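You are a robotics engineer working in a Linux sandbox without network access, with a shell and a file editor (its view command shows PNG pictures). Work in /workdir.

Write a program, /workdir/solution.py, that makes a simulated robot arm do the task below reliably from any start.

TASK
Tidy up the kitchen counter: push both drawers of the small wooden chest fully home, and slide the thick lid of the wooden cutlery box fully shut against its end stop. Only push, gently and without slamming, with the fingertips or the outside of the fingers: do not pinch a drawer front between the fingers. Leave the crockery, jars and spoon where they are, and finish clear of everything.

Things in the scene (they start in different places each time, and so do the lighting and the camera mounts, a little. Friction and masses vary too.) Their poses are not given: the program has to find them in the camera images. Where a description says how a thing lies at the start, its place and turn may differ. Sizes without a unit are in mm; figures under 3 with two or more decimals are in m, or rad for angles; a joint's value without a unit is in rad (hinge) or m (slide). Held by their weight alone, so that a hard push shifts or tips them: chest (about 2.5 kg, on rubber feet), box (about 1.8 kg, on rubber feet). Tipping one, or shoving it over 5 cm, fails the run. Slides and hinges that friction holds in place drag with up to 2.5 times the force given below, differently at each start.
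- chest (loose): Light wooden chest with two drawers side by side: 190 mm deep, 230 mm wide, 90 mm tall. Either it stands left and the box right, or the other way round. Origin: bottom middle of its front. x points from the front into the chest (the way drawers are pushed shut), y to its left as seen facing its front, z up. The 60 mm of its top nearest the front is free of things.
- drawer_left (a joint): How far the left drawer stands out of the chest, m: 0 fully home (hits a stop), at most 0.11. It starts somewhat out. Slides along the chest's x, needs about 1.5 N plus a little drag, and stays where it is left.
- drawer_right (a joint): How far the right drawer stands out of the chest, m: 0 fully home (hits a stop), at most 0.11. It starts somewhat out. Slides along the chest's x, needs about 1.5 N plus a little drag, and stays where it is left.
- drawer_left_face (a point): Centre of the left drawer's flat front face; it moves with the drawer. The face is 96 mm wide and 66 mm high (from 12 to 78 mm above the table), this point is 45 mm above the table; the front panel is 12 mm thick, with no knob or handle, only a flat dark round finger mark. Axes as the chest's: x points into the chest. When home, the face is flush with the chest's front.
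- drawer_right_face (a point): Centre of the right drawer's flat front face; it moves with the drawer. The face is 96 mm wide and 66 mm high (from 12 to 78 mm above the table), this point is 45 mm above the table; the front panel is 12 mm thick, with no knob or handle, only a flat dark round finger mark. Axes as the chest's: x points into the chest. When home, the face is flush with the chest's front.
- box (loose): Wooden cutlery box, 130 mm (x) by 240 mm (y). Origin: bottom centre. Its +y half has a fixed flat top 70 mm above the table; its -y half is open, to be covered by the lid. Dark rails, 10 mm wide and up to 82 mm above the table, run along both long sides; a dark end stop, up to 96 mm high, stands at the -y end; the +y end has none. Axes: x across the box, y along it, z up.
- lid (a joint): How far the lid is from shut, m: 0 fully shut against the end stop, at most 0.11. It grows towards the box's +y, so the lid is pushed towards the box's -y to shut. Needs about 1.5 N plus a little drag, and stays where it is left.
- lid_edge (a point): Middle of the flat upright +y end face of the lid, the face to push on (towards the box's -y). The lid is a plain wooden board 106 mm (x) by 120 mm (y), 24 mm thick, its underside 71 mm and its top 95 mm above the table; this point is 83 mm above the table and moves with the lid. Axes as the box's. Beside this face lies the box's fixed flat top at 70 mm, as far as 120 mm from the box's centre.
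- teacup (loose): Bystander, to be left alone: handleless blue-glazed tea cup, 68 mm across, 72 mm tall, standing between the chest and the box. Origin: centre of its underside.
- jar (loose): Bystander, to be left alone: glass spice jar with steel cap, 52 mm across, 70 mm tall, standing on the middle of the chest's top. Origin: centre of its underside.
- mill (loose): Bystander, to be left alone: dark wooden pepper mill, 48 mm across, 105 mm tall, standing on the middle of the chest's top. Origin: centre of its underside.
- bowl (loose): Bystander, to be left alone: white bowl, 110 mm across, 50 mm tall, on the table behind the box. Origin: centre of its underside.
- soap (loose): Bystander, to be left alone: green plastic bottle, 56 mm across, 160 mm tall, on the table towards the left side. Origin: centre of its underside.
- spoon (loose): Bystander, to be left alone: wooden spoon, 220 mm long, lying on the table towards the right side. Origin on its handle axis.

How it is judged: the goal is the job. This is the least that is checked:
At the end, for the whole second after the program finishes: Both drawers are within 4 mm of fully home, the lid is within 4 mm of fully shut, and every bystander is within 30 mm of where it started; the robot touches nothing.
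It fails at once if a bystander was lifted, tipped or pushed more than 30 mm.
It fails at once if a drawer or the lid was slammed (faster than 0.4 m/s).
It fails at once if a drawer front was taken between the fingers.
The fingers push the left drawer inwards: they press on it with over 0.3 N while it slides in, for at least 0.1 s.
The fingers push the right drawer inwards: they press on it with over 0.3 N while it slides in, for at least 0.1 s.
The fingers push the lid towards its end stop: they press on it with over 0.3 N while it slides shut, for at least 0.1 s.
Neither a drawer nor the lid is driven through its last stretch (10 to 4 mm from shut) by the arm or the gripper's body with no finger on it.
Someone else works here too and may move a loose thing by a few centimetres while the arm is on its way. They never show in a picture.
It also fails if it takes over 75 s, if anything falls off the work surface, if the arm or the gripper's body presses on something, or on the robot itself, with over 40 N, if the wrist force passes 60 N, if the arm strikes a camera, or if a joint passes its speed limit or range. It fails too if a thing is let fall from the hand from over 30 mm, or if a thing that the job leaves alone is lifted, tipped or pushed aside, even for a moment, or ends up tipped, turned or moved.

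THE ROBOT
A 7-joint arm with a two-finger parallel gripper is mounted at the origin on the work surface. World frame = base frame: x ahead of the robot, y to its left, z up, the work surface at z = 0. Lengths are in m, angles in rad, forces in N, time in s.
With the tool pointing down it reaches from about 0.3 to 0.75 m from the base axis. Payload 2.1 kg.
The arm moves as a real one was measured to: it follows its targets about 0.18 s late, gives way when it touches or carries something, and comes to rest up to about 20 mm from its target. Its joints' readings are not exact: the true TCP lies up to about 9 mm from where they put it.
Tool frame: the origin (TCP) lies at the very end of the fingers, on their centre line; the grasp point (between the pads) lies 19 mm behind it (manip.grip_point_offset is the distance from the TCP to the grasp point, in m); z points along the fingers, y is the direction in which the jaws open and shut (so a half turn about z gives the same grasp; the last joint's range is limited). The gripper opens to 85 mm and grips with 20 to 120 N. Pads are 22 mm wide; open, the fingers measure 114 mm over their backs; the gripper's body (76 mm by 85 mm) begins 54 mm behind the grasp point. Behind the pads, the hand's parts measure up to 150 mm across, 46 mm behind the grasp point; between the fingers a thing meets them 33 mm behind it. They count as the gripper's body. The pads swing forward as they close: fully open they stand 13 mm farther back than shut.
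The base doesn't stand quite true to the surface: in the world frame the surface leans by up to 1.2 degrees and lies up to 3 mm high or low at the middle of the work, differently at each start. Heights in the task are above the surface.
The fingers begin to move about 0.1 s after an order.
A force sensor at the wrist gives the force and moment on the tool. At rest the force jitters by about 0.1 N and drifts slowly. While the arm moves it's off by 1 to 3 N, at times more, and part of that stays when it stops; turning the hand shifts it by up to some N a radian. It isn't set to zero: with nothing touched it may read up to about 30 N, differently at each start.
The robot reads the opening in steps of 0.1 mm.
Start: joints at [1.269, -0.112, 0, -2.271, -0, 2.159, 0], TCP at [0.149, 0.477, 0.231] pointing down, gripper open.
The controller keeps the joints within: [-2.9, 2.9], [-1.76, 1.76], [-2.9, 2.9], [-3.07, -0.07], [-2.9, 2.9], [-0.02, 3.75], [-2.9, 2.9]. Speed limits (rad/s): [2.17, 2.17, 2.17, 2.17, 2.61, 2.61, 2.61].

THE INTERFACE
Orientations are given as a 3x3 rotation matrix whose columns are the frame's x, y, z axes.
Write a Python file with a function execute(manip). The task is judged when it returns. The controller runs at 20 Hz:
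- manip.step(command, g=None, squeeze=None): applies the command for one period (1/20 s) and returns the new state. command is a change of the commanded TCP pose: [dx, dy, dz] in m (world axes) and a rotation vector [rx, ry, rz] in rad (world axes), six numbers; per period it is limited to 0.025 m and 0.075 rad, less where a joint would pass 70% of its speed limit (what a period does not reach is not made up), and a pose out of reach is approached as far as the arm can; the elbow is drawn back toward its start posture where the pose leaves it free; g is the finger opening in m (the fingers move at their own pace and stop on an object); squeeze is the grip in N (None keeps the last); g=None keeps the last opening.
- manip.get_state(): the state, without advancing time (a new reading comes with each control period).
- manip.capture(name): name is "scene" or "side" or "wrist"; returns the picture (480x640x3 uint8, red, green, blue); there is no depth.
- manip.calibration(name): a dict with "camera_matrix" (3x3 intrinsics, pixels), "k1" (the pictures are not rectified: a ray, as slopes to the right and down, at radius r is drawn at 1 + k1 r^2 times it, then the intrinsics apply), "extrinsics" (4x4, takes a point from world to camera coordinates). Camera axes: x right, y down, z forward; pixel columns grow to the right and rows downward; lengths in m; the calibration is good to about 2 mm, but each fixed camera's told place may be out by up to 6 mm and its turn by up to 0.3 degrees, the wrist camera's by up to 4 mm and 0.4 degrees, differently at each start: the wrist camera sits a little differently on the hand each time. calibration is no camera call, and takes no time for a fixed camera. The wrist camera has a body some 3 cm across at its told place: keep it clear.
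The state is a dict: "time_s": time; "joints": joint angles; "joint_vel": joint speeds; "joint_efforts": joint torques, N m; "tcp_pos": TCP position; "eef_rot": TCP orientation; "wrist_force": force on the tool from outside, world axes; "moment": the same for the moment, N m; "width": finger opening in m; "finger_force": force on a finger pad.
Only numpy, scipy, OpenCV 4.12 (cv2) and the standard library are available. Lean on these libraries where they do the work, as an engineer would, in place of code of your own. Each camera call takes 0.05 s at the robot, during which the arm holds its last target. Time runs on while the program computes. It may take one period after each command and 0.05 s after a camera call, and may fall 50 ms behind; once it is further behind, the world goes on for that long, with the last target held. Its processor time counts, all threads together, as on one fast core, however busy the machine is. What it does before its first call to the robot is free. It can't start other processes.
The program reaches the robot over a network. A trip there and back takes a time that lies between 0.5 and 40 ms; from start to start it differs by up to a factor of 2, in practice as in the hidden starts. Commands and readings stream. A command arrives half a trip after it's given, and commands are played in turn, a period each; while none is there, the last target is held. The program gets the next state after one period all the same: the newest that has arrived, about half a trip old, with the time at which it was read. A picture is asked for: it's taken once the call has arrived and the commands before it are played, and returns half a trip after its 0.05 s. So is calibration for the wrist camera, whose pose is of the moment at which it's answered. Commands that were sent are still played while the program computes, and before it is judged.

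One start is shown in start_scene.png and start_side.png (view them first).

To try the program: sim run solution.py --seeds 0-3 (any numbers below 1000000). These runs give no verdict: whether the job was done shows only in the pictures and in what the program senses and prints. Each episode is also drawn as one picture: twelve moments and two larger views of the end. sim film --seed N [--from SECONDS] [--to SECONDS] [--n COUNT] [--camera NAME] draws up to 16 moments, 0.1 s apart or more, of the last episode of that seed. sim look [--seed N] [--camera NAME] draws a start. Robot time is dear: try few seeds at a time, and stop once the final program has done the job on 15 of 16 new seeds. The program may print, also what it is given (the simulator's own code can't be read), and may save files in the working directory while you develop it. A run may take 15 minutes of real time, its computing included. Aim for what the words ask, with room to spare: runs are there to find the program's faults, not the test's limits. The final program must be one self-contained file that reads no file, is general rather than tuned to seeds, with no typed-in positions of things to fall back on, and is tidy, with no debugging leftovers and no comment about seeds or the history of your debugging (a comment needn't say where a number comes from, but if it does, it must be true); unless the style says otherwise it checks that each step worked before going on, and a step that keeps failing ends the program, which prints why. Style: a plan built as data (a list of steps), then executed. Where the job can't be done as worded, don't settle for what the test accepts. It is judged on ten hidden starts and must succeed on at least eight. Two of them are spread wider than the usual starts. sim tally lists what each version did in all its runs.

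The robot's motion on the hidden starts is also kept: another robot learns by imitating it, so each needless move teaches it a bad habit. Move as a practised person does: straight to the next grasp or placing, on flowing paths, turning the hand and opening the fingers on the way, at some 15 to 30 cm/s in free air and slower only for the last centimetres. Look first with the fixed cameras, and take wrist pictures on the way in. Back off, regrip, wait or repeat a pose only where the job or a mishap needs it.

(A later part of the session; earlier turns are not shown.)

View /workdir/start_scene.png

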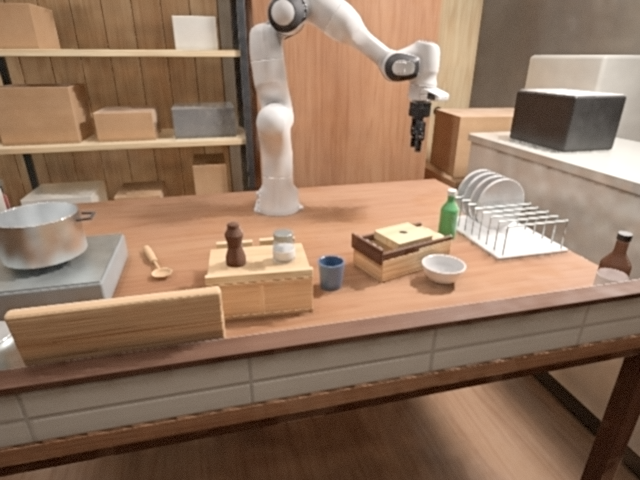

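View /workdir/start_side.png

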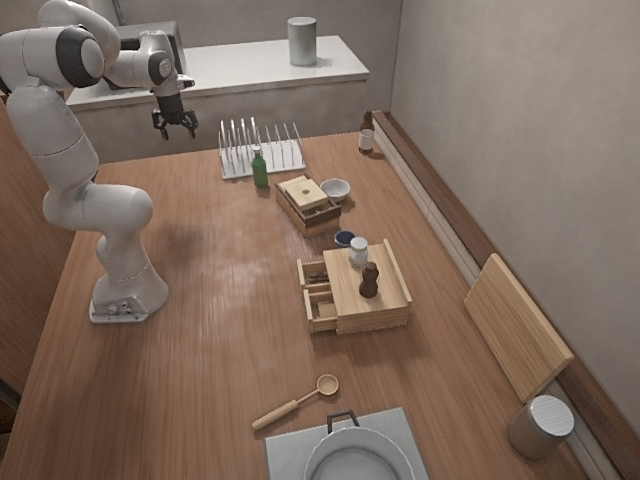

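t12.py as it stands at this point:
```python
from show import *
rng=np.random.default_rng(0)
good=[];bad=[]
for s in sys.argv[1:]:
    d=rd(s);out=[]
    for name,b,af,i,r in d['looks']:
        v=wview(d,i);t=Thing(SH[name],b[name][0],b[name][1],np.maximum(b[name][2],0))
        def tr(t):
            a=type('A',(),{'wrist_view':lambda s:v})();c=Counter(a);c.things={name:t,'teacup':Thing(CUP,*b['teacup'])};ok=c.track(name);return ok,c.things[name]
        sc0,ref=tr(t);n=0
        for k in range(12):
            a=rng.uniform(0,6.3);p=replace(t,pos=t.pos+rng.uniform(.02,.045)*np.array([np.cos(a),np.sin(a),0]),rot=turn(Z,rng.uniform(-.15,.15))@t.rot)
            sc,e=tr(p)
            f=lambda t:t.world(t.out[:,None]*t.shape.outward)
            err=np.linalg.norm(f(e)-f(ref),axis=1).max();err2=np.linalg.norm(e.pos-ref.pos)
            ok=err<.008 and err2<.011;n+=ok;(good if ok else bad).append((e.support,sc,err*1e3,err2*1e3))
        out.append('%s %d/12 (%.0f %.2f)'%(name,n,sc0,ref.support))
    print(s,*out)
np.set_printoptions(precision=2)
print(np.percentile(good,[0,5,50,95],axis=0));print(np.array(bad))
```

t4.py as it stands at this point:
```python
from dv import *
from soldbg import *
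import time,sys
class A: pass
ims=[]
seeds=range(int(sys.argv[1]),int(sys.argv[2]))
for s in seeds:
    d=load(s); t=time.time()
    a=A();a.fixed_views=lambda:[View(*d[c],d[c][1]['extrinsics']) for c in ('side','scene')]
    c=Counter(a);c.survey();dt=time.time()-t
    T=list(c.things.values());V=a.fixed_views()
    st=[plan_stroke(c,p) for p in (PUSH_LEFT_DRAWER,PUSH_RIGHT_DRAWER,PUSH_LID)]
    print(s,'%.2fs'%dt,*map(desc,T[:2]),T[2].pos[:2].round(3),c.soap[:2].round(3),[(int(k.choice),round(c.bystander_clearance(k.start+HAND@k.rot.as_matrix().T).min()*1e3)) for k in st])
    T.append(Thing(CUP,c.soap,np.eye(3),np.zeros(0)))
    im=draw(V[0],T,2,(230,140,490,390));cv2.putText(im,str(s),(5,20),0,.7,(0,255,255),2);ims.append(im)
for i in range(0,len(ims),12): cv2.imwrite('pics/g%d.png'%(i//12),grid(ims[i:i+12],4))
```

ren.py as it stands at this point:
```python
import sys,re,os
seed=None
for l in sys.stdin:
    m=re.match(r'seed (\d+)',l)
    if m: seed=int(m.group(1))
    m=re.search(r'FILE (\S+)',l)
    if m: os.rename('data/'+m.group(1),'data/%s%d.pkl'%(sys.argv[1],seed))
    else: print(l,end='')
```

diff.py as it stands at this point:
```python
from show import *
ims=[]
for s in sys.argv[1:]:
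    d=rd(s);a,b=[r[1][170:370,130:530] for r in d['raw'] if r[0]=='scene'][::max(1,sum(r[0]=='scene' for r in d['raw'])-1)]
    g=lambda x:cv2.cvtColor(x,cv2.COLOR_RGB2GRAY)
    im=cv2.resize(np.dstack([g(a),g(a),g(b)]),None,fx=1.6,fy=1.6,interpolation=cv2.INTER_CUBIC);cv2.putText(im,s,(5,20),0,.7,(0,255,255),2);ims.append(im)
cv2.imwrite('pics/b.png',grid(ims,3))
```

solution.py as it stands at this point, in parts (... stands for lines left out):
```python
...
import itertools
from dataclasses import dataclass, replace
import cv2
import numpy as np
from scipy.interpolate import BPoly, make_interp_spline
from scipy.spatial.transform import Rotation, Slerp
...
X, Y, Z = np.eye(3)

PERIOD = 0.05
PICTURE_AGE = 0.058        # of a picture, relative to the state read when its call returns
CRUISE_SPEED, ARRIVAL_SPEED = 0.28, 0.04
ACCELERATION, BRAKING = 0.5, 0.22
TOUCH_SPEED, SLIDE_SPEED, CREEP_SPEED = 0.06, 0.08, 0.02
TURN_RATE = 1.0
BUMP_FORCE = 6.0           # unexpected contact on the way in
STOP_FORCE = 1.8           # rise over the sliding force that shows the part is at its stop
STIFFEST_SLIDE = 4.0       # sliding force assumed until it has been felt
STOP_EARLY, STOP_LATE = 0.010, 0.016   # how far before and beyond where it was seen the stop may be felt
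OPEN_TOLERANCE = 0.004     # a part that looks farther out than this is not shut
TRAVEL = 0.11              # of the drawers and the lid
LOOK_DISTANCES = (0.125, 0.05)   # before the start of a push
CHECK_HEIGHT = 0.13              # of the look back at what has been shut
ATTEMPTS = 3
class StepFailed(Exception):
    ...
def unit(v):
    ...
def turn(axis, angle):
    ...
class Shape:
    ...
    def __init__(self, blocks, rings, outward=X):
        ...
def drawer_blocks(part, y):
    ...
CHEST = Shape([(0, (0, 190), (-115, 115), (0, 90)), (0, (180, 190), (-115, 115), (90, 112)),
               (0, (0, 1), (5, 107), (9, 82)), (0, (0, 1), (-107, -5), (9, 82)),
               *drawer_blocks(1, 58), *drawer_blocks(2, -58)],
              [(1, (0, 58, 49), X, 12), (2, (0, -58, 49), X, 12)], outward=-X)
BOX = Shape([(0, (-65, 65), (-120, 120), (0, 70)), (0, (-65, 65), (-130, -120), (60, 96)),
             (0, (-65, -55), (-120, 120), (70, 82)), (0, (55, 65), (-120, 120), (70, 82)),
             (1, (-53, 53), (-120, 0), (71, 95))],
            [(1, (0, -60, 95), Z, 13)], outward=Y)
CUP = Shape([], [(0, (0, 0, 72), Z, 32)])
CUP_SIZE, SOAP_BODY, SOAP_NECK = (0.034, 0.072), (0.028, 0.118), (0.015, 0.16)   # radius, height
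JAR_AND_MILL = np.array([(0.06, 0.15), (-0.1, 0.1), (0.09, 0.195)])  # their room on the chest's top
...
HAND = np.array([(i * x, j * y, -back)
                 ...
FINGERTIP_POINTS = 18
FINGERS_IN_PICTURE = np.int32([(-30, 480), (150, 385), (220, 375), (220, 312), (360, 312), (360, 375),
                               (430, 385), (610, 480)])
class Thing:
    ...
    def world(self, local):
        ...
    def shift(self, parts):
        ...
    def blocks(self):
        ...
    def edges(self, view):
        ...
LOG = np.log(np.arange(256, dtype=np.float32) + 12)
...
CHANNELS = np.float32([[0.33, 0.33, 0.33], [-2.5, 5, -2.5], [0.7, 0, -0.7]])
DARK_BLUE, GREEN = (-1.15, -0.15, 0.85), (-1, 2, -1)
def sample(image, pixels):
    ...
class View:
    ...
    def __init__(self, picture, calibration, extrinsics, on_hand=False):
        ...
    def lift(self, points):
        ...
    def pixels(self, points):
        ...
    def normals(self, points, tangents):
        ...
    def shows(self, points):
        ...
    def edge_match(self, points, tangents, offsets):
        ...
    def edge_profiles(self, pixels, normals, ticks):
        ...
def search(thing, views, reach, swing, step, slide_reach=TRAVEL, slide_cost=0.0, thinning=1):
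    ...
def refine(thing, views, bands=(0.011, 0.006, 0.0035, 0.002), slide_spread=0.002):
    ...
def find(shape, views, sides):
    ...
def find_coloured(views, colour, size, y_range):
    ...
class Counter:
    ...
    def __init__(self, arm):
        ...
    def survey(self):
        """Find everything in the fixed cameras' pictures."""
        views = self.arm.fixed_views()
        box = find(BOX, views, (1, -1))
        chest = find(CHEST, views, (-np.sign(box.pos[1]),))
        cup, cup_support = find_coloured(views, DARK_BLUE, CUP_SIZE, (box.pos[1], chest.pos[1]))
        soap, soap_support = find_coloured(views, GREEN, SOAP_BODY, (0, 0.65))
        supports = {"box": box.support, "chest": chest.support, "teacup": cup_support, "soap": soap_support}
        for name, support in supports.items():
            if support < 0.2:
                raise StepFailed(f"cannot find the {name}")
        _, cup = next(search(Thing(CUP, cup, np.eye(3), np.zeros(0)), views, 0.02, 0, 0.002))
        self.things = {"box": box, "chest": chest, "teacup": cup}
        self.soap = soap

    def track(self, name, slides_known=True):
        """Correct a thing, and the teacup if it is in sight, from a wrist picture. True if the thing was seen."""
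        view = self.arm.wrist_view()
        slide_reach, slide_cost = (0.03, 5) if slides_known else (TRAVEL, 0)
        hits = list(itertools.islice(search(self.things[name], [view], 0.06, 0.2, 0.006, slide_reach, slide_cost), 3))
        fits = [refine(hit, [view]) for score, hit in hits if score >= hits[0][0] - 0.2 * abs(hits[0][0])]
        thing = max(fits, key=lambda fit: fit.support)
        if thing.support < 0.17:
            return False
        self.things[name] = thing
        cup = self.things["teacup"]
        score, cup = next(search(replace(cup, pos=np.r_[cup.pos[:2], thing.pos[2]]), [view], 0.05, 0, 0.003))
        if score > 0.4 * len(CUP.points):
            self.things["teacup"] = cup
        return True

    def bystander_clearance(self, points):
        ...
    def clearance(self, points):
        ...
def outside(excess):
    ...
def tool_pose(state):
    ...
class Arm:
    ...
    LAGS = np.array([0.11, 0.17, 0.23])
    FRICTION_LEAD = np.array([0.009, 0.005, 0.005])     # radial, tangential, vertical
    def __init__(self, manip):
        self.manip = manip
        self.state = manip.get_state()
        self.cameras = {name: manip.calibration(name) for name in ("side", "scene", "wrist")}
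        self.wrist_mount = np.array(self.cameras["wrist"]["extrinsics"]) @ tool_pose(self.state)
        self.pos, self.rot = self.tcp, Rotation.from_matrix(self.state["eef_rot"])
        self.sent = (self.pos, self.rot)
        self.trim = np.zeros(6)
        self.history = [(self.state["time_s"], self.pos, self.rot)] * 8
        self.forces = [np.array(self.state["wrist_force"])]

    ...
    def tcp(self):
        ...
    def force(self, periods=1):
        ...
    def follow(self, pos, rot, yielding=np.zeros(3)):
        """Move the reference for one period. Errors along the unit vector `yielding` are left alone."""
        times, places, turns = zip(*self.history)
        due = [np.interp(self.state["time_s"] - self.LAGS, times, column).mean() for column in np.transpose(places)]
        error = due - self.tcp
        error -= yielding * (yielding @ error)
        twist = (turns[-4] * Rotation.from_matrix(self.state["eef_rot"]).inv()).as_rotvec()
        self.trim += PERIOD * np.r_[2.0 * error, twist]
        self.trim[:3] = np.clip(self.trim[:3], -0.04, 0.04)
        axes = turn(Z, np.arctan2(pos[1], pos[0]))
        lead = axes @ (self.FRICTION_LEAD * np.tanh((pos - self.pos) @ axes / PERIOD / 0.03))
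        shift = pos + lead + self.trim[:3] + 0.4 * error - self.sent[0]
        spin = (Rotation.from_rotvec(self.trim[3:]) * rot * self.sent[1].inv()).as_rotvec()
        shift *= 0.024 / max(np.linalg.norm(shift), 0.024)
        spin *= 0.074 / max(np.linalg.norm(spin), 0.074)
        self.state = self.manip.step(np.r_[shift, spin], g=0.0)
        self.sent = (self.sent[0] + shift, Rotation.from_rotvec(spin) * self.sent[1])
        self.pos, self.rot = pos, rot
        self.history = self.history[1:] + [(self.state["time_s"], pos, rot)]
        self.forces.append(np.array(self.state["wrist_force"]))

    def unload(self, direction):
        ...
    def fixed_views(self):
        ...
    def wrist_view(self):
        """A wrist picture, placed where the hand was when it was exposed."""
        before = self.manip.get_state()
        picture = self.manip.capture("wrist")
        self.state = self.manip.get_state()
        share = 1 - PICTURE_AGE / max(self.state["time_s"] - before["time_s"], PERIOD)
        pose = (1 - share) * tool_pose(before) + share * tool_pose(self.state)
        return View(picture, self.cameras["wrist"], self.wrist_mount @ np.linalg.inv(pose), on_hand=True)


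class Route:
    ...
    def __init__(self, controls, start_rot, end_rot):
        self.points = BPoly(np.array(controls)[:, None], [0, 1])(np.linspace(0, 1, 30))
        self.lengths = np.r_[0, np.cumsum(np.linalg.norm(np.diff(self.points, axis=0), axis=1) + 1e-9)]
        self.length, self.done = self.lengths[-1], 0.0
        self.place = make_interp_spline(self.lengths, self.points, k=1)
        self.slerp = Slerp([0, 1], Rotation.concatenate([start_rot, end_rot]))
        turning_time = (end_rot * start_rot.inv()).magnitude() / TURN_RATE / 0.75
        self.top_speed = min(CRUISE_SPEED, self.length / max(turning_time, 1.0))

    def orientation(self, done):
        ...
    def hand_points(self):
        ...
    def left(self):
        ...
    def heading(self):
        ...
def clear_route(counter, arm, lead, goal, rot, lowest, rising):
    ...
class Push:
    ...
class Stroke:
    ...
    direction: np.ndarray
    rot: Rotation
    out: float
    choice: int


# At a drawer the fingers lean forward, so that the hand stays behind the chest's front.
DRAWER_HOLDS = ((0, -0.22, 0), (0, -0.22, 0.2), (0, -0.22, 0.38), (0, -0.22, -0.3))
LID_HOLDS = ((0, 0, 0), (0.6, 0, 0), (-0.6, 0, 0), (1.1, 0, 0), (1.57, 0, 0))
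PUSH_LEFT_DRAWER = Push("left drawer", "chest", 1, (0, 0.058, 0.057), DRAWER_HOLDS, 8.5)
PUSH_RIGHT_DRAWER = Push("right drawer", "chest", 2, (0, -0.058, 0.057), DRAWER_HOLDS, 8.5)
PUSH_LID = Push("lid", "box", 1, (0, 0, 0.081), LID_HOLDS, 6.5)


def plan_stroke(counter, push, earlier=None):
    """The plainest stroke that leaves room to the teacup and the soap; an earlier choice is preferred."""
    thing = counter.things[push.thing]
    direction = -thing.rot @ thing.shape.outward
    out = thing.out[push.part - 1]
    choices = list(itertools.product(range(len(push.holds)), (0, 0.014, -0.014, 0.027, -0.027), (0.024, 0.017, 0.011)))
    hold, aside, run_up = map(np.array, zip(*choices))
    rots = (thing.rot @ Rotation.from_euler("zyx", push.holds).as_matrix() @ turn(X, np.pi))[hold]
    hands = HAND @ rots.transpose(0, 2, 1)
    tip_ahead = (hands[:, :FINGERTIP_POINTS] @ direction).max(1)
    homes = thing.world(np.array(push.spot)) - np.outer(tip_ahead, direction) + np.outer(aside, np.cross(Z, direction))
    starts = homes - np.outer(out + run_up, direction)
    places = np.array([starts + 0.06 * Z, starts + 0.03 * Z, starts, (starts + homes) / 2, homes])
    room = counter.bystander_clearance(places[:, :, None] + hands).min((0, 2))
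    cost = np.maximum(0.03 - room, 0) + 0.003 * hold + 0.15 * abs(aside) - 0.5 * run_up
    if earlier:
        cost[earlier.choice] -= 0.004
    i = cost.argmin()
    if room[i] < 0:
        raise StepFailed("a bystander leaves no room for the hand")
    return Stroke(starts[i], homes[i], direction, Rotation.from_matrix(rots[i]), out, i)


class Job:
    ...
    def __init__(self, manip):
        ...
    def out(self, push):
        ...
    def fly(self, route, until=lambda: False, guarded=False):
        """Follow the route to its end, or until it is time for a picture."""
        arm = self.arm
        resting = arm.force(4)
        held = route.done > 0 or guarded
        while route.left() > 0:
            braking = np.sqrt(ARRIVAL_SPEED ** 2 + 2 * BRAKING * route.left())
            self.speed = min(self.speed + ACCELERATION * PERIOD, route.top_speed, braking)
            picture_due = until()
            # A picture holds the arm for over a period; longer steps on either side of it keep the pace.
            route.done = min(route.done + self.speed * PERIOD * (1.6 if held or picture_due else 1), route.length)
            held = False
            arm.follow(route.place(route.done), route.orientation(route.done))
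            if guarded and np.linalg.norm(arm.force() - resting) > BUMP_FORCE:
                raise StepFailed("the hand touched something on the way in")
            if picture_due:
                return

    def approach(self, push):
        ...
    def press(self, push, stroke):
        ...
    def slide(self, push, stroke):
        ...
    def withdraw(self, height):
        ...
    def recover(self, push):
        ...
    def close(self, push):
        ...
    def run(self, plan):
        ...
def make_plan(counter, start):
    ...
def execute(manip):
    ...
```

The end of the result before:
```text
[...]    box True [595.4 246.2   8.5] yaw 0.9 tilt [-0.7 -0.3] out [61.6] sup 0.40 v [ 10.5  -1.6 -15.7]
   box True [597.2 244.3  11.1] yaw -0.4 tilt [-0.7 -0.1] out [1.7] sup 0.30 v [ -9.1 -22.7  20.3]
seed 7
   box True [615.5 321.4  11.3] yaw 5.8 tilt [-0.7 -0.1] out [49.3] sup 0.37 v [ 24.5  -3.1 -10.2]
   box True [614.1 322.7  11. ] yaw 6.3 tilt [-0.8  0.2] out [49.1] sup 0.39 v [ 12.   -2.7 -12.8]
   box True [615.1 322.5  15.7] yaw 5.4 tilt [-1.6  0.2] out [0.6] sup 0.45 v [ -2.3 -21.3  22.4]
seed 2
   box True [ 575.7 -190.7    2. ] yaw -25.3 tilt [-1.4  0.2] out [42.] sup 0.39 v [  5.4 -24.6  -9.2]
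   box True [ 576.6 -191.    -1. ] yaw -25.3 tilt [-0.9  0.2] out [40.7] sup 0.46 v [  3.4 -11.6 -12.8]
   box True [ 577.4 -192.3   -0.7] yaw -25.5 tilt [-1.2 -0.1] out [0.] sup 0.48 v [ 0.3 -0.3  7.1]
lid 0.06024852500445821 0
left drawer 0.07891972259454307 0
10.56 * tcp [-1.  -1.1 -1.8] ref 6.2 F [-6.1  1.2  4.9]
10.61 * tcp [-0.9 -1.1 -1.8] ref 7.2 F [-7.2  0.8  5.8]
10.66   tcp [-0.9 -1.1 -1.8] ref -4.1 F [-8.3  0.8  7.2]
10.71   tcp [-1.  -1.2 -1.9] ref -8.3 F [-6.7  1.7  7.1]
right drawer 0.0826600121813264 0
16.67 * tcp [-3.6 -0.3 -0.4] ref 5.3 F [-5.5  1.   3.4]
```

```bash
cd /workdir; python3 - <<'E'
s=open('solution.py').read()
def rep(a,b):
    global s
    assert a in s,a
    s=s.replace(a,b)
rep("        thing = max(fits, key=lambda fit: fit.support)\n","        thing = max(fits, key=lambda fit: fit.support * (1.45 if fit is fits[0] else 1))   # a rival must be clearly better\n")
rep("g=0.0)","g=0.0, squeeze=20)")
rep("((0, -0.22, 0), (0, -0.22, 0.2),","((0, -0.22, 0), (0, -0.1, 0), (0, -0.22, 0.2),")
rep("0.003 * hold + 0.15 * abs(aside) - 0.5 * run_up\n","0.003 * hold + 0.15 * abs(aside) - 0.5 * run_up\n    cost += 0.5 * np.maximum(np.hypot(starts[:, 0], starts[:, 1]) - ARM_REACH, 0)\n")
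rep("TURN_RATE = 1.0\n","TURN_RATE = 1.0\nARM_REACH = 0.75\n")
rep("        held = route.done > 0 or guarded\n","")
rep('''            route.done = min(route.done + self.speed * PERIOD * (1.6 if held or picture_due else 1), route.length)
            held = False
''','''            periods = 1.6 if picture_due or arm.held else 1
            route.done = min(route.done + self.speed * PERIOD * periods, route.length)
''')
rep("        self.trim = np.zeros(6)\n","        self.trim = np.zeros(6)\n        self.held = False     # whether the last call took a wrist picture\n")
rep("        self.pos, self.rot = pos, rot\n","        self.pos, self.rot, self.held = pos, rot, False\n")
rep("""capture("wrist")
        self.state = self.manip.get_state()""","""capture("wrist")
        self.state, self.held = self.manip.get_state(), True""")
rep("max(turning_time, 1.0)","max(turning_time, 0.9)")
open('solution.py','w').write(s)
E
export OMP_NUM_THREADS=1; python3 t12.py 0 2 9 13 >o1 & python3 t12.py 15 19 >o2 & python3 t12.py 3 4 7 >o3 & python3 t12.py 8 20 22 > o4; wait; cat o1 o2 o3 o4 | grep -v '^ *\[\[*0\...  *1\.  *0\.0'; sed 's/        for name, support in supports.items():/        print(np.round(list(supports.values()),2),end=" ")\n&/' solution.py > soldbg.py;python3 t4.py 0 24 | sed 's/tilt \[[^]]*\]//g'
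cat > fault1.py <<'E'

_s=Counter.survey
def survey(self):
    _s(self)
    if not LOGD.get('once'):
        LOGD['once']=1
        for k,d,a in (('chest',(.035,.02,0),.1),('box',(-.02,-.035,0),-.12)):
            t=self.things[k];t.pos=t.pos+d;t.rot=turn(Z,a)@t.rot
Counter.survey=survey
E
cat > fault2.py <<'E'

_t2=Counter.track;N=[0]
def track2(self,name,*a,**k):
    r=_t2(self,name,*a,**k);N[0]+=1;t=self.things[name]
    if name=='box' and self.arm.tcp[2]<.15 and not LOGD.get('b'):
        LOGD['b']=1;t.pos=t.pos-t.rot@Y*.04;print('FAULT box')
    if name=='chest' and self.arm.tcp[2]<.13 and not LOGD.get('c'):
        LOGD['c']=1;t.pos=t.pos-t.rot@X*.03;print('FAULT chest')
    if name=='chest' and k and not LOGD.get('d'):
        LOGD['d']=1;print('FAULT blind');return False
    return r
Counter.track=track2
E
cat solution.py wrap.py fault1.py > dbg.py; sim run dbg.py --seeds 11,12 | python3 ren.py r | cut -c1-150
cat solution.py wrap.py fault2.py > dbg.py; sim run dbg.py --seeds 16,17 | python3 ren.py r | cut -c1-150; python3 diff.py 11 12 16 17
```

View /workdir/pics/b.png

```text
0 chest 12/12 (1 0.51) chest 12/12 (1 0.49) chest 12/12 (1 0.37) chest 12/12 (1 0.33) box 12/12 (1 0.50) box 12/12 (1 0.35) box 12/12 (1 0.40)
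2 chest 12/12 (1 0.48) chest 12/12 (1 0.61) chest 12/12 (1 0.40) chest 12/12 (1 0.35) box 12/12 (1 0.39) box 12/12 (1 0.46) box 12/12 (1 0.48)
9 box 12/12 (1 0.47) box 12/12 (1 0.51) box 12/12 (1 0.43) chest 12/12 (1 0.45) chest 12/12 (1 0.55) chest 12/12 (1 0.52) chest 12/12 (1 0.43)
13 box 12/12 (1 0.53) box 12/12 (1 0.46) box 12/12 (1 0.41) chest 12/12 (1 0.43) chest 12/12 (1 0.63) chest 12/12 (1 0.49) chest 12/12 (1 0.42)
 [0.62 1.   1.29 1.32]]
[]
15 chest 12/12 (1 0.41) chest 12/12 (1 0.58) chest 12/12 (1 0.20) chest 12/12 (1 0.35) chest 12/12 (1 0.37) chest 12/12 (1 0.36) chest 12/12 (1 0.28) box 12/12 (1 0.27) box 11/12 (1 0.37) box 12/12 (1 0.38)
19 box 12/12 (1 0.30) box 12/12 (1 0.40) box 12/12 (1 0.30) chest 12/12 (1 0.26) chest 12/12 (1 0.44) chest 12/12 (1 0.37) chest 12/12 (1 0.34) chest 12/12 (1 0.34) chest 12/12 (1 0.40) chest 12/12 (1 0.40)
 [0.36 1.   0.13 0.13]
 [0.46 1.   1.86 2.13]]
[[ 0.29  1.   26.09  1.31]]
3 box 4/12 (1 0.22) box 12/12 (1 0.42) box 12/12 (1 0.43) chest 12/12 (1 0.42) chest 12/12 (1 0.47) chest 12/12 (1 0.37) chest 12/12 (1 0.33)
4 chest 12/12 (1 0.50) chest 12/12 (1 0.52) chest 12/12 (1 0.35) chest 12/12 (1 0.41) box 12/12 (1 0.31) box 12/12 (1 0.39) box 12/12 (1 0.41)
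7 box 12/12 (1 0.37) box 12/12 (1 0.39) box 12/12 (1 0.45) chest 12/12 (1 0.42) chest 12/12 (1 0.46) chest 12/12 (1 0.37) chest 12/12 (1 0.38)
 [0.5  1.   0.42 0.53]]
[[ 0.19  1.    9.41  8.46]
 [ 0.29  1.   25.65 26.01]
 [ 0.18  1.    8.07  7.27]
 [ 0.33  1.   43.86 44.69]
 [ 0.34  1.   28.91 29.32]
 [ 0.34  1.   49.48 50.62]
 [ 0.19  1.    8.6   7.77]
 [ 0.38  1.   29.62 30.  ]]
8 chest 12/12 (1 0.56) chest 12/12 (1 0.57) chest 12/12 (1 0.37) chest 12/12 (1 0.36) box 12/12 (1 0.44) box 12/12 (1 0.43) box 12/12 (1 0.45)
20 box 12/12 (1 0.37) box 12/12 (1 0.42) box 12/12 (1 0.45) chest 12/12 (1 0.31) chest 12/12 (1 0.48) chest 12/12 (1 0.42) chest 12/12 (1 0.39)
22 box 12/12 (1 0.37) box 12/12 (1 0.44) box 12/12 (1 0.41) chest 12/12 (1 0.41) chest 12/12 (1 0.51) chest 12/12 (1 0.49) chest 12/12 (1 0.39)
 [0.43 1.   0.11 0.11]
 [0.57 1.   2.52 2.63]]
[]
[0.48 0.35 1.09 1.62] 0 0.72s [ 513.3 -132.2    4.2] yaw 23.1  out [35.] sup 0.48 [621.5 164.5   5.3] yaw -11.2  out [78.  73.1] sup 0.35 [0.464 0.14 ] [0.474 0.483] [(0, 56), (2, 8), (0, 141)]
[0.48 0.39 1.98 1.94] 1 0.81s [600.  227.3  -5.2] yaw 9.6  out [66.9] sup 0.48 [ 604.7 -277.3   -5. ] yaw 9.9  out [29.8 69. ] sup 0.39 [ 0.642 -0.027] [0.459 0.471] [(0, 154), (0, 261), (0, 95)]
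[0.44 0.43 1.89 1.45] 2 0.63s [ 571.1 -182.5   -3. ] yaw -23.8  out [43.4] sup 0.44 [570.3 302.    3.6] yaw -9.4  out [64.4 59.6] sup 0.43 [0.519 0.01 ] [0.453 0.453] [(42, 36), (0, 96), (0, 97)]
[0.44 0.37 1.56 1.86] 3 0.67s [651.  182.1  -2.5] yaw -12.6  out [64.9] sup 0.44 [ 610.1 -141.    -3.6] yaw 1.7  out [33.9 49.5] sup 0.37 [ 0.496 -0.001] [0.459 0.459] [(0, 35), (0, 121), (0, 188)]
[0.44 0.35 1.58 0.91] 4 0.63s [ 526.1 -221.8    5. ] yaw -16.6  out [63.1] sup 0.44 [541.5 148.9   1.6] yaw -9.5  out [59.  78.9] sup 0.35 [ 0.612 -0.052] [0.476 0.458] [(0, 142), (0, 186), (0, 49)]
[0.48 0.38 1.94 1.83] 5 0.67s [619.1 241.2   3.3] yaw -22.3  out [49.] sup 0.48 [ 498.3 -265.2   -6.1] yaw -5.0  out [83.2 64.3] sup 0.38 [0.534 0.044] [0.516 0.45 ] [(0, 197), (0, 290), (0, 106)]
[0.45 0.35 1.71 1.49] 6 0.69s [ 526.9 -272.8    0.6] yaw 0.5  out [86.5] sup 0.45 [584.3  90.   -0.7] yaw -3.1  out [35.9 32.3] sup 0.35 [ 0.445 -0.082] [0.418 0.472] [(0, 150), (0, 58), (0, 58)]
[0.43 0.37 1.54 0.8 ] 7 0.65s [598.9 330.5   4.5] yaw 7.9  out [52.5] sup 0.43 [ 5.779e+02 -1.107e+02 -2.000e-01] yaw -6.2  out [52.6 45.1] sup 0.37 [0.462 0.049] [0.468 0.474] [(0, 40), (0, 123), (0, 59)]
[0.44 0.3  1.65 0.57] 8 0.68s [ 610.6 -268.5   -6.4] yaw -9.8  out [50.8] sup 0.44 [583.  296.8  -4.6] yaw 5.6  out [52.1 39.1] sup 0.30 [ 0.508 -0.01 ] [0.476 0.478] [(0, 48), (0, 149), (0, 133)]
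[0.45 0.34 1.79 1.48] 9 0.68s [536.6 260.2  -3.2] yaw 24.9  out [38.6] sup 0.45 [ 626.6 -166.9   -3.5] yaw 6.5  out [51.3 54.4] sup 0.34 [0.593 0.023] [0.512 0.446] [(0, 86), (0, 177), (6, 34)]
[0.34 0.32 1.11 0.55] 10 0.69s [ 558.8 -302.4   -3.2] yaw -2.0  out [55.5] sup 0.34 [610.7 225.5  -1.5] yaw -8.3  out [80.8 74.8] sup 0.32 [0.583 0.039] [0.458 0.464] [(0, 64), (0, 102), (0, 179)]
[0.41 0.39 1.48 1.26] 11 0.66s [ 535.7 -217.6    1.3] yaw 8.6  out [65.7] sup 0.41 [615.1 173.9  -2. ] yaw -10.8  out [62.4 49.3] sup 0.39 [ 0.535 -0.03 ] [0.454 0.466] [(0, 114), (0, 96), (0, 42)]
[0.47 0.45 1.64 1.78] 12 0.72s [627.6 259.3  -6.8] yaw 1.0  out [67.] sup 0.47 [ 501.1 -156.3   -2.3] yaw -7.2  out [77.2 29.2] sup 0.45 [0.557 0.018] [0.46  0.485] [(0, 124), (0, 173), (0, 119)]
[0.49 0.38 1.93 1.95] 13 0.64s [529.4 247.3  -1.6] yaw 4.7  out [84.7] sup 0.49 [ 620.9 -178.3   -5.6] yaw -6.1  out [83.5 44.9] sup 0.38 [0.612 0.042] [0.468 0.471] [(0, 105), (0, 191), (0, 28)]
[0.46 0.4  1.78 1.57] 14 0.66s [561.3 234.7  -2.2] yaw 18.4  out [38.3] sup 0.46 [ 522.1 -134.1   -1.8] yaw 8.4  out [59.9 69.6] sup 0.40 [0.459 0.069] [0.423 0.432] [(0, 95), (0, 191), (0, 76)]
[0.45 0.42 1.92 1.92] 15 0.68s [ 528.7 -275.3  -10.7] yaw -15.8  out [85.3] sup 0.45 [569.3 120.1  -6. ] yaw -10.5  out [82.5 72.7] sup 0.42 [ 0.694 -0.143] [0.414 0.486] [(0, 183), (0, 255), (0, 84)]
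[0.48 0.46 1.91 1.79] 16 0.65s [648.9 241.4  -4. ] yaw 16.1  out [76.7] sup 0.48 [ 4.859e+02 -1.285e+02  2.000e-01] yaw -3.3  out [74.3 39.5] sup 0.46 [0.49  0.047] [0.491 0.475] [(0, 95), (0, 163), (0, 84)]
[0.44 0.38 1.94 2.  ] 17 0.63s [ 535.9 -195.6   -4.9] yaw 6.5  out [71.7] sup 0.44 [498.4 153.2  -0.5] yaw -2.8  out [28.4 42.5] sup 0.38 [ 0.457 -0.02 ] [0.462 0.495] [(0, 154), (0, 66), (0, 47)]
[0.45 0.4  1.83 1.83] 18 0.66s [513.5 199.1  -1.3] yaw 11.2  out [80.3] sup 0.45 [ 519.8 -319.3   -3.7] yaw -9.8  out [35.2 45.4] sup 0.40 [ 0.606 -0.027] [0.488 0.479] [(0, 182), (0, 285), (0, 79)]
[0.5  0.38 1.64 1.95] 19 0.64s [587.1 249.3   4.5] yaw 2.8  out [61.2] sup 0.50 [ 470.4 -201.    -1. ] yaw -9.5  out [79.1 80.5] sup 0.38 [ 0.582 -0.022] [0.468 0.477] [(0, 170), (0, 238), (0, 84)]
[0.49 0.39 1.49 1.76] 20 0.65s [537.8 119.6  -3.5] yaw -9.3  out [51.1] sup 0.49 [ 619.9 -190.2    2.1] yaw 0.4  out [52.4 62.8] sup 0.39 [ 0.466 -0.088] [0.483 0.465] [(6, 34), (0, 86), (0, 168)]
[0.48 0.42 1.91 1.5 ] 21 0.66s [ 623.  -250.6    1. ] yaw 7.3  out [75.8] sup 0.48 [586.5 298.7  -3.5] yaw -9.6  out [64.3 40. ] sup 0.42 [ 0.549 -0.039] [0.444 0.474] [(12, 31), (0, 117), (0, 67)]
[0.38 0.36 1.23 1.28] 22 0.66s [516.6 235.6  -3.2] yaw 22.9  out [38.2] sup 0.38 [698.3 -83.   -3.1] yaw 3.8  out [59.4 62.8] sup 0.36 [ 0.528 -0.022] [0.48  0.459] [(1, 32), (0, 64), (0, 62)]
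[0.46 0.46 1.55 1.53] 23 0.66s [ 654.8 -127.4    2.2] yaw -5.1  out [55.6] sup 0.46 [507.  215.9  -3.2] yaw -8.7  out [55.2 52.5] sup 0.46 [0.544 0.013] [0.489 0.48 ] [(0, 110), (0, 137), (0, 82)]
seed 11: ran (15.84 s, 0.49 s of it while the program computed)
  peaks (forces smoothed over 0.04 s; joint_speed as a share of its limit): {'wrist_N': 6.74, 'joint_speed': 0.36}
  printed:
     look 2.38 cpu 55 chest True tcp [502. 286. 172.] pos [630.5 177.2  -0.9] d [-19.6 -16.7   1. ] yaw -12.5 [64.  50.3] sup 0.53 cup d [0. 0. 0.] 0.
     look 2.73 cpu 78 chest True tcp [545. 258. 108.] pos [629.3 177.1  -2.4] d [-1.3 -0.1 -1.6] yaw -12.5 [63.6 49.9] sup 0.54 cup d [0. 0. 0.] 0.00
    left drawer: pushed 64 mm, stop felt with 5.0 N at -6 mm from where it was seen
     look 6.10 cpu 55 chest True tcp [534. 149.  99.] pos [629.  176.3  -0.1] d [-0.3 -0.8  2.3] yaw -13.5 [ 0.  48.9] sup 0.31 cup d [0. 0. 0.] 0.00
    right drawer: pushed 49 mm, stop felt with 4.2 N at -3 mm from where it was seen
     look 9.12 cpu 58 chest True tcp [561.  73. 166.] pos [633.6 176.7   0.6] d [4.7 0.4 0.8] yaw -12.4 [0. 0.] sup 0.38 cup d [6. 3. 1.] 0.00
     look 9.72 cpu 50 box True tcp [519. -83. 182.] pos [ 543.4 -222.2    0.9] d [27.7 30.5 -0.5] yaw 7.5 [64.8] sup 0.30 cup d [ 3. -6.  0.] 0.00
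     look 10.04 cpu 78 box True tcp [ 519. -124.  145.] pos [ 544.4 -219.6    0.9] d [1.  2.6 0. ] yaw 7.3 [64.2] sup 0.39 cup d [0. 0. 0.] 0.00
    lid: pushed 64 mm, stop felt with 4.8 N at +3 mm from where it was seen
     look 14.15 cpu 63 box True tcp [ 539. -178.  156.] pos [ 544.4 -220.3    3.1] d [-0.  -0.7  2.2] yaw 7.0 [0.] sup 0.46 cup d [ 3. -3.  2.] 0.00
    last seen: left drawer 0.0 mm out, right drawer 0.0 mm out, lid 0.0 mm out
    done: both drawers and the lid are shut
    T 14.5417
seed 12: ran (16.7 s, 0.55 s of it while the program computed)
  peaks (forces smoothed over 0.04 s; joint_speed as a share of its limit): {'wrist_N': 7.18, 'joint_speed': 0.42}
  printed:
     look 2.41 cpu 60 box True tcp [551. 349. 182.] pos [640.8 251.5   5.8] d [33.5 27.3 12.6] yaw 0.0 [64.7] sup 0.50 cup d [0. 0. 0.] 0.00
     look 2.77 cpu 73 box True tcp [611. 341. 133.] pos [640.8 252.2   7. ] d [-0.1  0.7  1.2] yaw -0.3 [66.] sup 0.56 cup d [0. 0. 0.] 0.00
    lid: pushed 66 mm, stop felt with 4.7 N at +2 mm from where it was seen
     look 6.38 cpu 119 box True tcp [615. 246. 165.] pos [642.  251.4   7.3] d [ 1.3 -0.8  0.3] yaw -0.5 [0.] sup 0.44 cup d [0. 0. 0.] 0.00
     look 7.57 cpu 71 chest True tcp [452. -16. 158.] pos [ 508.  -171.3    5.1] d [-28.2 -35.2   7.4] yaw -12.3 [79.4 29.1] sup 0.29 cup d [0. 0. 0.]
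     look 8.08 cpu 66 chest True tcp [409. -84. 116.] pos [ 512.2 -167.9    9.7] d [4.2 3.4 4.5] yaw -10.0 [79.5 29.2] sup 0.59 cup d [0. 0. 0.] 0.00
    left drawer: pushed 79 mm, stop felt with 5.1 N at -2 mm from where it was seen
     look 11.65 cpu 55 chest True tcp [ 443. -192.  116.] pos [ 514.1 -167.2    8.7] d [ 1.9  0.6 -1. ] yaw -8.8 [ 0. 30.] sup 0.51 cup d [0. 0. 0.] 0
    right drawer: pushed 30 mm, stop felt with 5.8 N at +0 mm from where it was seen
     look 15.02 cpu 59 chest True tcp [ 464. -218.  156.] pos [ 516.1 -168.     8.2] d [ 2.  -0.8 -0.5] yaw -8.6 [0.6 0.6] sup 0.53 cup d [0. 0. 0.] 0
    last seen: lid 0.0 mm out, left drawer 0.6 mm out, right drawer 0.6 mm out
    done: both drawers and the lid are shut
    T 15.4
seed 11 drawn, picture: /workdir/pics/film_43_11.png
seed 12 drawn, picture: /workdir/pics/film_43_12.png
2 run
seed 16: ran (29.07 s, 1.24 s of it while the program computed)
  peaks (forces smoothed over 0.04 s; joint_speed as a share of its limit): {'wrist_N': 10.32, 'joint_speed': 0.56}
  printed:
     look 2.44 cpu 44 box True tcp [554. 366. 181.] pos [657.  234.6   8.9] d [ 8.  -6.6 12.7] yaw 14.6 [75.9] sup 0.44 cup d [0. 0. 0.] 0.00
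     look 2.75 cpu 45 box True tcp [603. 352. 138.] pos [656.6 234.8   9.9] d [-0.4  0.1  0.9] yaw 14.3 [76.6] sup 0.46 cup d [0. 0. 0.] 0.00
    FAULT box
    lid, attempt 1: it stopped 30 mm before where its stop was seen
     look 6.01 cpu 95 box True tcp [644. 268. 222.] pos [660.6 234.1   7. ] d [-5.8 38.1 -3.5] yaw 14.4 [0.] sup 0.35 cup d [0. 0. 0.] 0.00
    lid: seen to be shut
     look 7.88 cpu 140 chest True tcp [407. -25. 170.] pos [ 496.8 -134.9   12.4] d [10.8 -6.5 12.3] yaw -5.1 [74.9 40.6] sup 0.41 cup d [ 9. -3. 12.]
     look 8.27 cpu 86 chest True tcp [386. -50. 129.] pos [ 495.4 -137.7   12.4] d [-1.4 -2.8  0. ] yaw -5.5 [75.2 40.2] sup 0.65 cup d [0. 0. 0.] 0.0
    FAULT chest
    left drawer, attempt 1: the fingers met no stop
     look 13.28 cpu 103 chest True tcp [447. -74. 226.] pos [ 497.5 -137.4   10.3] d [31.9 -2.6 -1.7] yaw -5.0 [ 8.3 40.9] sup 0.47 cup d [ 0. -3. -2.
    FAULT blind
    left drawer: seen to be shut
     look 19.60 cpu 154 chest True tcp [ 377. -106.  168.] pos [ 494.9 -139.    11.5] d [  9.2 -10.7  10.9] yaw -4.0 [ 2.5 39.3] sup 0.47 cup d [ 6. -
     look 20.05 cpu 56 chest True tcp [ 404. -165.  119.] pos [ 495.  -139.    11.3] d [ 0.1  0.1 -0.3] yaw -5.4 [ 6. 38.] sup 0.53 cup d [0. 0. 0.] 0
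    right drawer: pushed 38 mm, stop felt with 6.9 N at -1 mm from where it was seen
     look 23.37 cpu 66 chest True tcp [ 448. -192.  156.] pos [ 498.3 -138.3   10.5] d [ 3.3  0.7 -0.7] yaw -4.4 [7.7 0.4] sup 0.41 cup d [0. 0. 0.] 0
    last seen: lid 0.0 mm out, left drawer 7.7 mm out, right drawer 0.4 mm out
     look 24.08 cpu 93 chest True tcp [ 455. -118.  178.] pos [ 497.9 -137.4   10.5] d [-0.4  0.9 -0. ] yaw -4.9 [8.5 0.6] sup 0.49 cup d [0. 0. 0.] 0
     look 24.51 cpu 94 chest True tcp [454. -77. 127.] pos [ 496.6 -136.5   10.7] d [-1.3  0.9  0.2] yaw -4.7 [7.9 0.2] sup 0.53 cup d [ 3.  3. -1.] 0
    left drawer: pushed 8 mm, stop felt with 6.3 N at -3 mm from where it was seen
     look 27.38 cpu 95 chest True tcp [456. -71. 156.] pos [ 497.2 -136.4   10.8] d [0.7 0.2 0.1] yaw -4.8 [0.  0.4] sup 0.49 cup d [0. 0. 0.] 0.00
    last seen: lid 0.0 mm out, left drawer 0.0 mm out, right drawer 0.4 mm out
    done: both drawers and the lid are shut
    T 27.7667
seed 17: ran (32.66 s, 1.51 s of it while the program computed)
  peaks (forces smoothed over 0.04 s; joint_speed as a share of its limit): {'wrist_N': 7.85, 'joint_speed': 0.45}
  printed:
     look 2.19 cpu 51 chest True tcp [401. 248. 179.] pos [508.9 153.5   7.5] d [10.2  0.5  8. ] yaw -5.0 [29.2 43.7] sup 0.49 cup d [0. 0. 0.] 0.00
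     look 2.55 cpu 63 chest True tcp [434. 218. 115.] pos [507.9 153.8   8.3] d [-0.9  0.3  0.8] yaw -4.6 [28.3 43.6] sup 0.43 cup d [0. 0. 0.] 0.00
    FAULT chest
    left drawer: pushed 28 mm, stop felt with 2.1 N at +1 mm from where it was seen
     look 5.86 cpu 55 chest True tcp [397. 124. 112.] pos [486.2 157.   10.8] d [8.1 0.8 2.9] yaw -4.4 [ 2.8 19.2] sup 0.47 cup d [0. 0. 0.] 0.00
    right drawer, attempt 1: the fingers met no stop
     look 10.07 cpu 105 chest True tcp [457. 100. 224.] pos [511.3 152.8   9.9] d [25.2 -4.2 -0.9] yaw -4.2 [27.1  6.7] sup 0.38 cup d [ 0.  3. 10.] 0
    FAULT blind
     look 15.57 cpu 164 chest True tcp [417. 139. 168.] pos [513.5 153.1   9.6] d [15.  -0.7 10.5] yaw -4.9 [30.2  8.7] sup 0.54 cup d [0. 0. 0.] 0.00
     look 15.93 cpu 86 chest True tcp [443. 108. 117.] pos [514.6 153.1   8.3] d [ 1.   0.  -1.2] yaw -5.4 [31.   8.9] sup 0.47 cup d [0. 0. 0.] 0.00
    right drawer: pushed 9 mm, stop felt with 6.8 N at -0 mm from where it was seen
     look 18.60 cpu 57 chest True tcp [472.  69. 153.] pos [513.8 152.5   7. ] d [-0.7 -0.7 -1.3] yaw -5.4 [30.9  0. ] sup 0.39 cup d [0. 0. 7.] 0.00
     look 19.07 cpu 69 box True tcp [500. -40. 193.] pos [ 540.3 -202.5    4.7] d [ 4.3 -6.8  9.5] yaw 4.5 [70.1] sup 0.35 cup d [ 6.  0. -2.] 0.00
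     look 19.43 cpu 78 box True tcp [522. -85. 132.] pos [ 540.5 -202.2    4.5] d [ 0.2  0.3 -0.2] yaw 4.3 [68.1] sup 0.45 cup d [ 0. -3. -0.] 0.00
    FAULT box
    lid, attempt 1: the hand touched something on the way in
     look 21.10 cpu 147 box True tcp [ 534. -132.  224.] pos [ 542.2 -202.5    2.7] d [-1.2 39.6 -2.5] yaw 4.2 [62.4] sup 0.41 cup d [ 3.  0. -2.] 0.0
     look 21.62 cpu 91 box True tcp [ 531. -110.  219.] pos [ 542.1 -203.1    3.3] d [-0.1 -0.6  0.6] yaw 4.1 [61.9] sup 0.45 cup d [0. 0. 1.] 0.00
     look 22.08 cpu 91 box True tcp [ 532. -108.  136.] pos [ 541.4 -201.5    5.8] d [-0.7  1.6  2.4] yaw 4.4 [61.9] sup 0.47 cup d [-3.  0.  2.] 0.00
    lid: pushed 62 mm, stop felt with 3.9 N at +4 mm from where it was seen
     look 25.79 cpu 135 box True tcp [ 540. -160.  157.] pos [ 542.2 -202.2    3.3] d [ 0.8 -0.6 -2.5] yaw 4.3 [0.] sup 0.43 cup d [0. 0. 0.] 0.00
    last seen: left drawer 30.9 mm out, right drawer 0.0 mm out, lid 0.0 mm out
     look 27.41 cpu 97 chest True tcp [471. 145. 170.] pos [513.6 151.7   9.1] d [-0.2 -0.7  2.1] yaw -4.6 [30.7  0. ] sup 0.43 cup d [0. 0. 0.] 0.00
     look 27.77 cpu 87 chest True tcp [453. 201. 126.] pos [510.2 152.5   7.2] d [-3.5  0.8 -1.9] yaw -6.6 [30.8  0. ] sup 0.35 cup d [0. 0. 0.] 0.00
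    left drawer: pushed 31 mm, stop felt with 6.1 N at -3 mm from where it was seen
     look 30.98 cpu 60 chest True tcp [473. 215. 155.] pos [508.1 154.3   6.4] d [-2.   1.8 -0.9] yaw -5.7 [0. 0.] sup 0.34 cup d [0. 0. 0.] 0.00
    last seen: left drawer 0.0 mm out, right drawer 0.0 mm out, lid 0.0 mm out
    done: both drawers and the lid are shut
    T 31.3583
seed 16 drawn, picture: /workdir/pics/film_45_16.png
seed 17 drawn, picture: /workdir/pics/film_45_17.png
2 run
```

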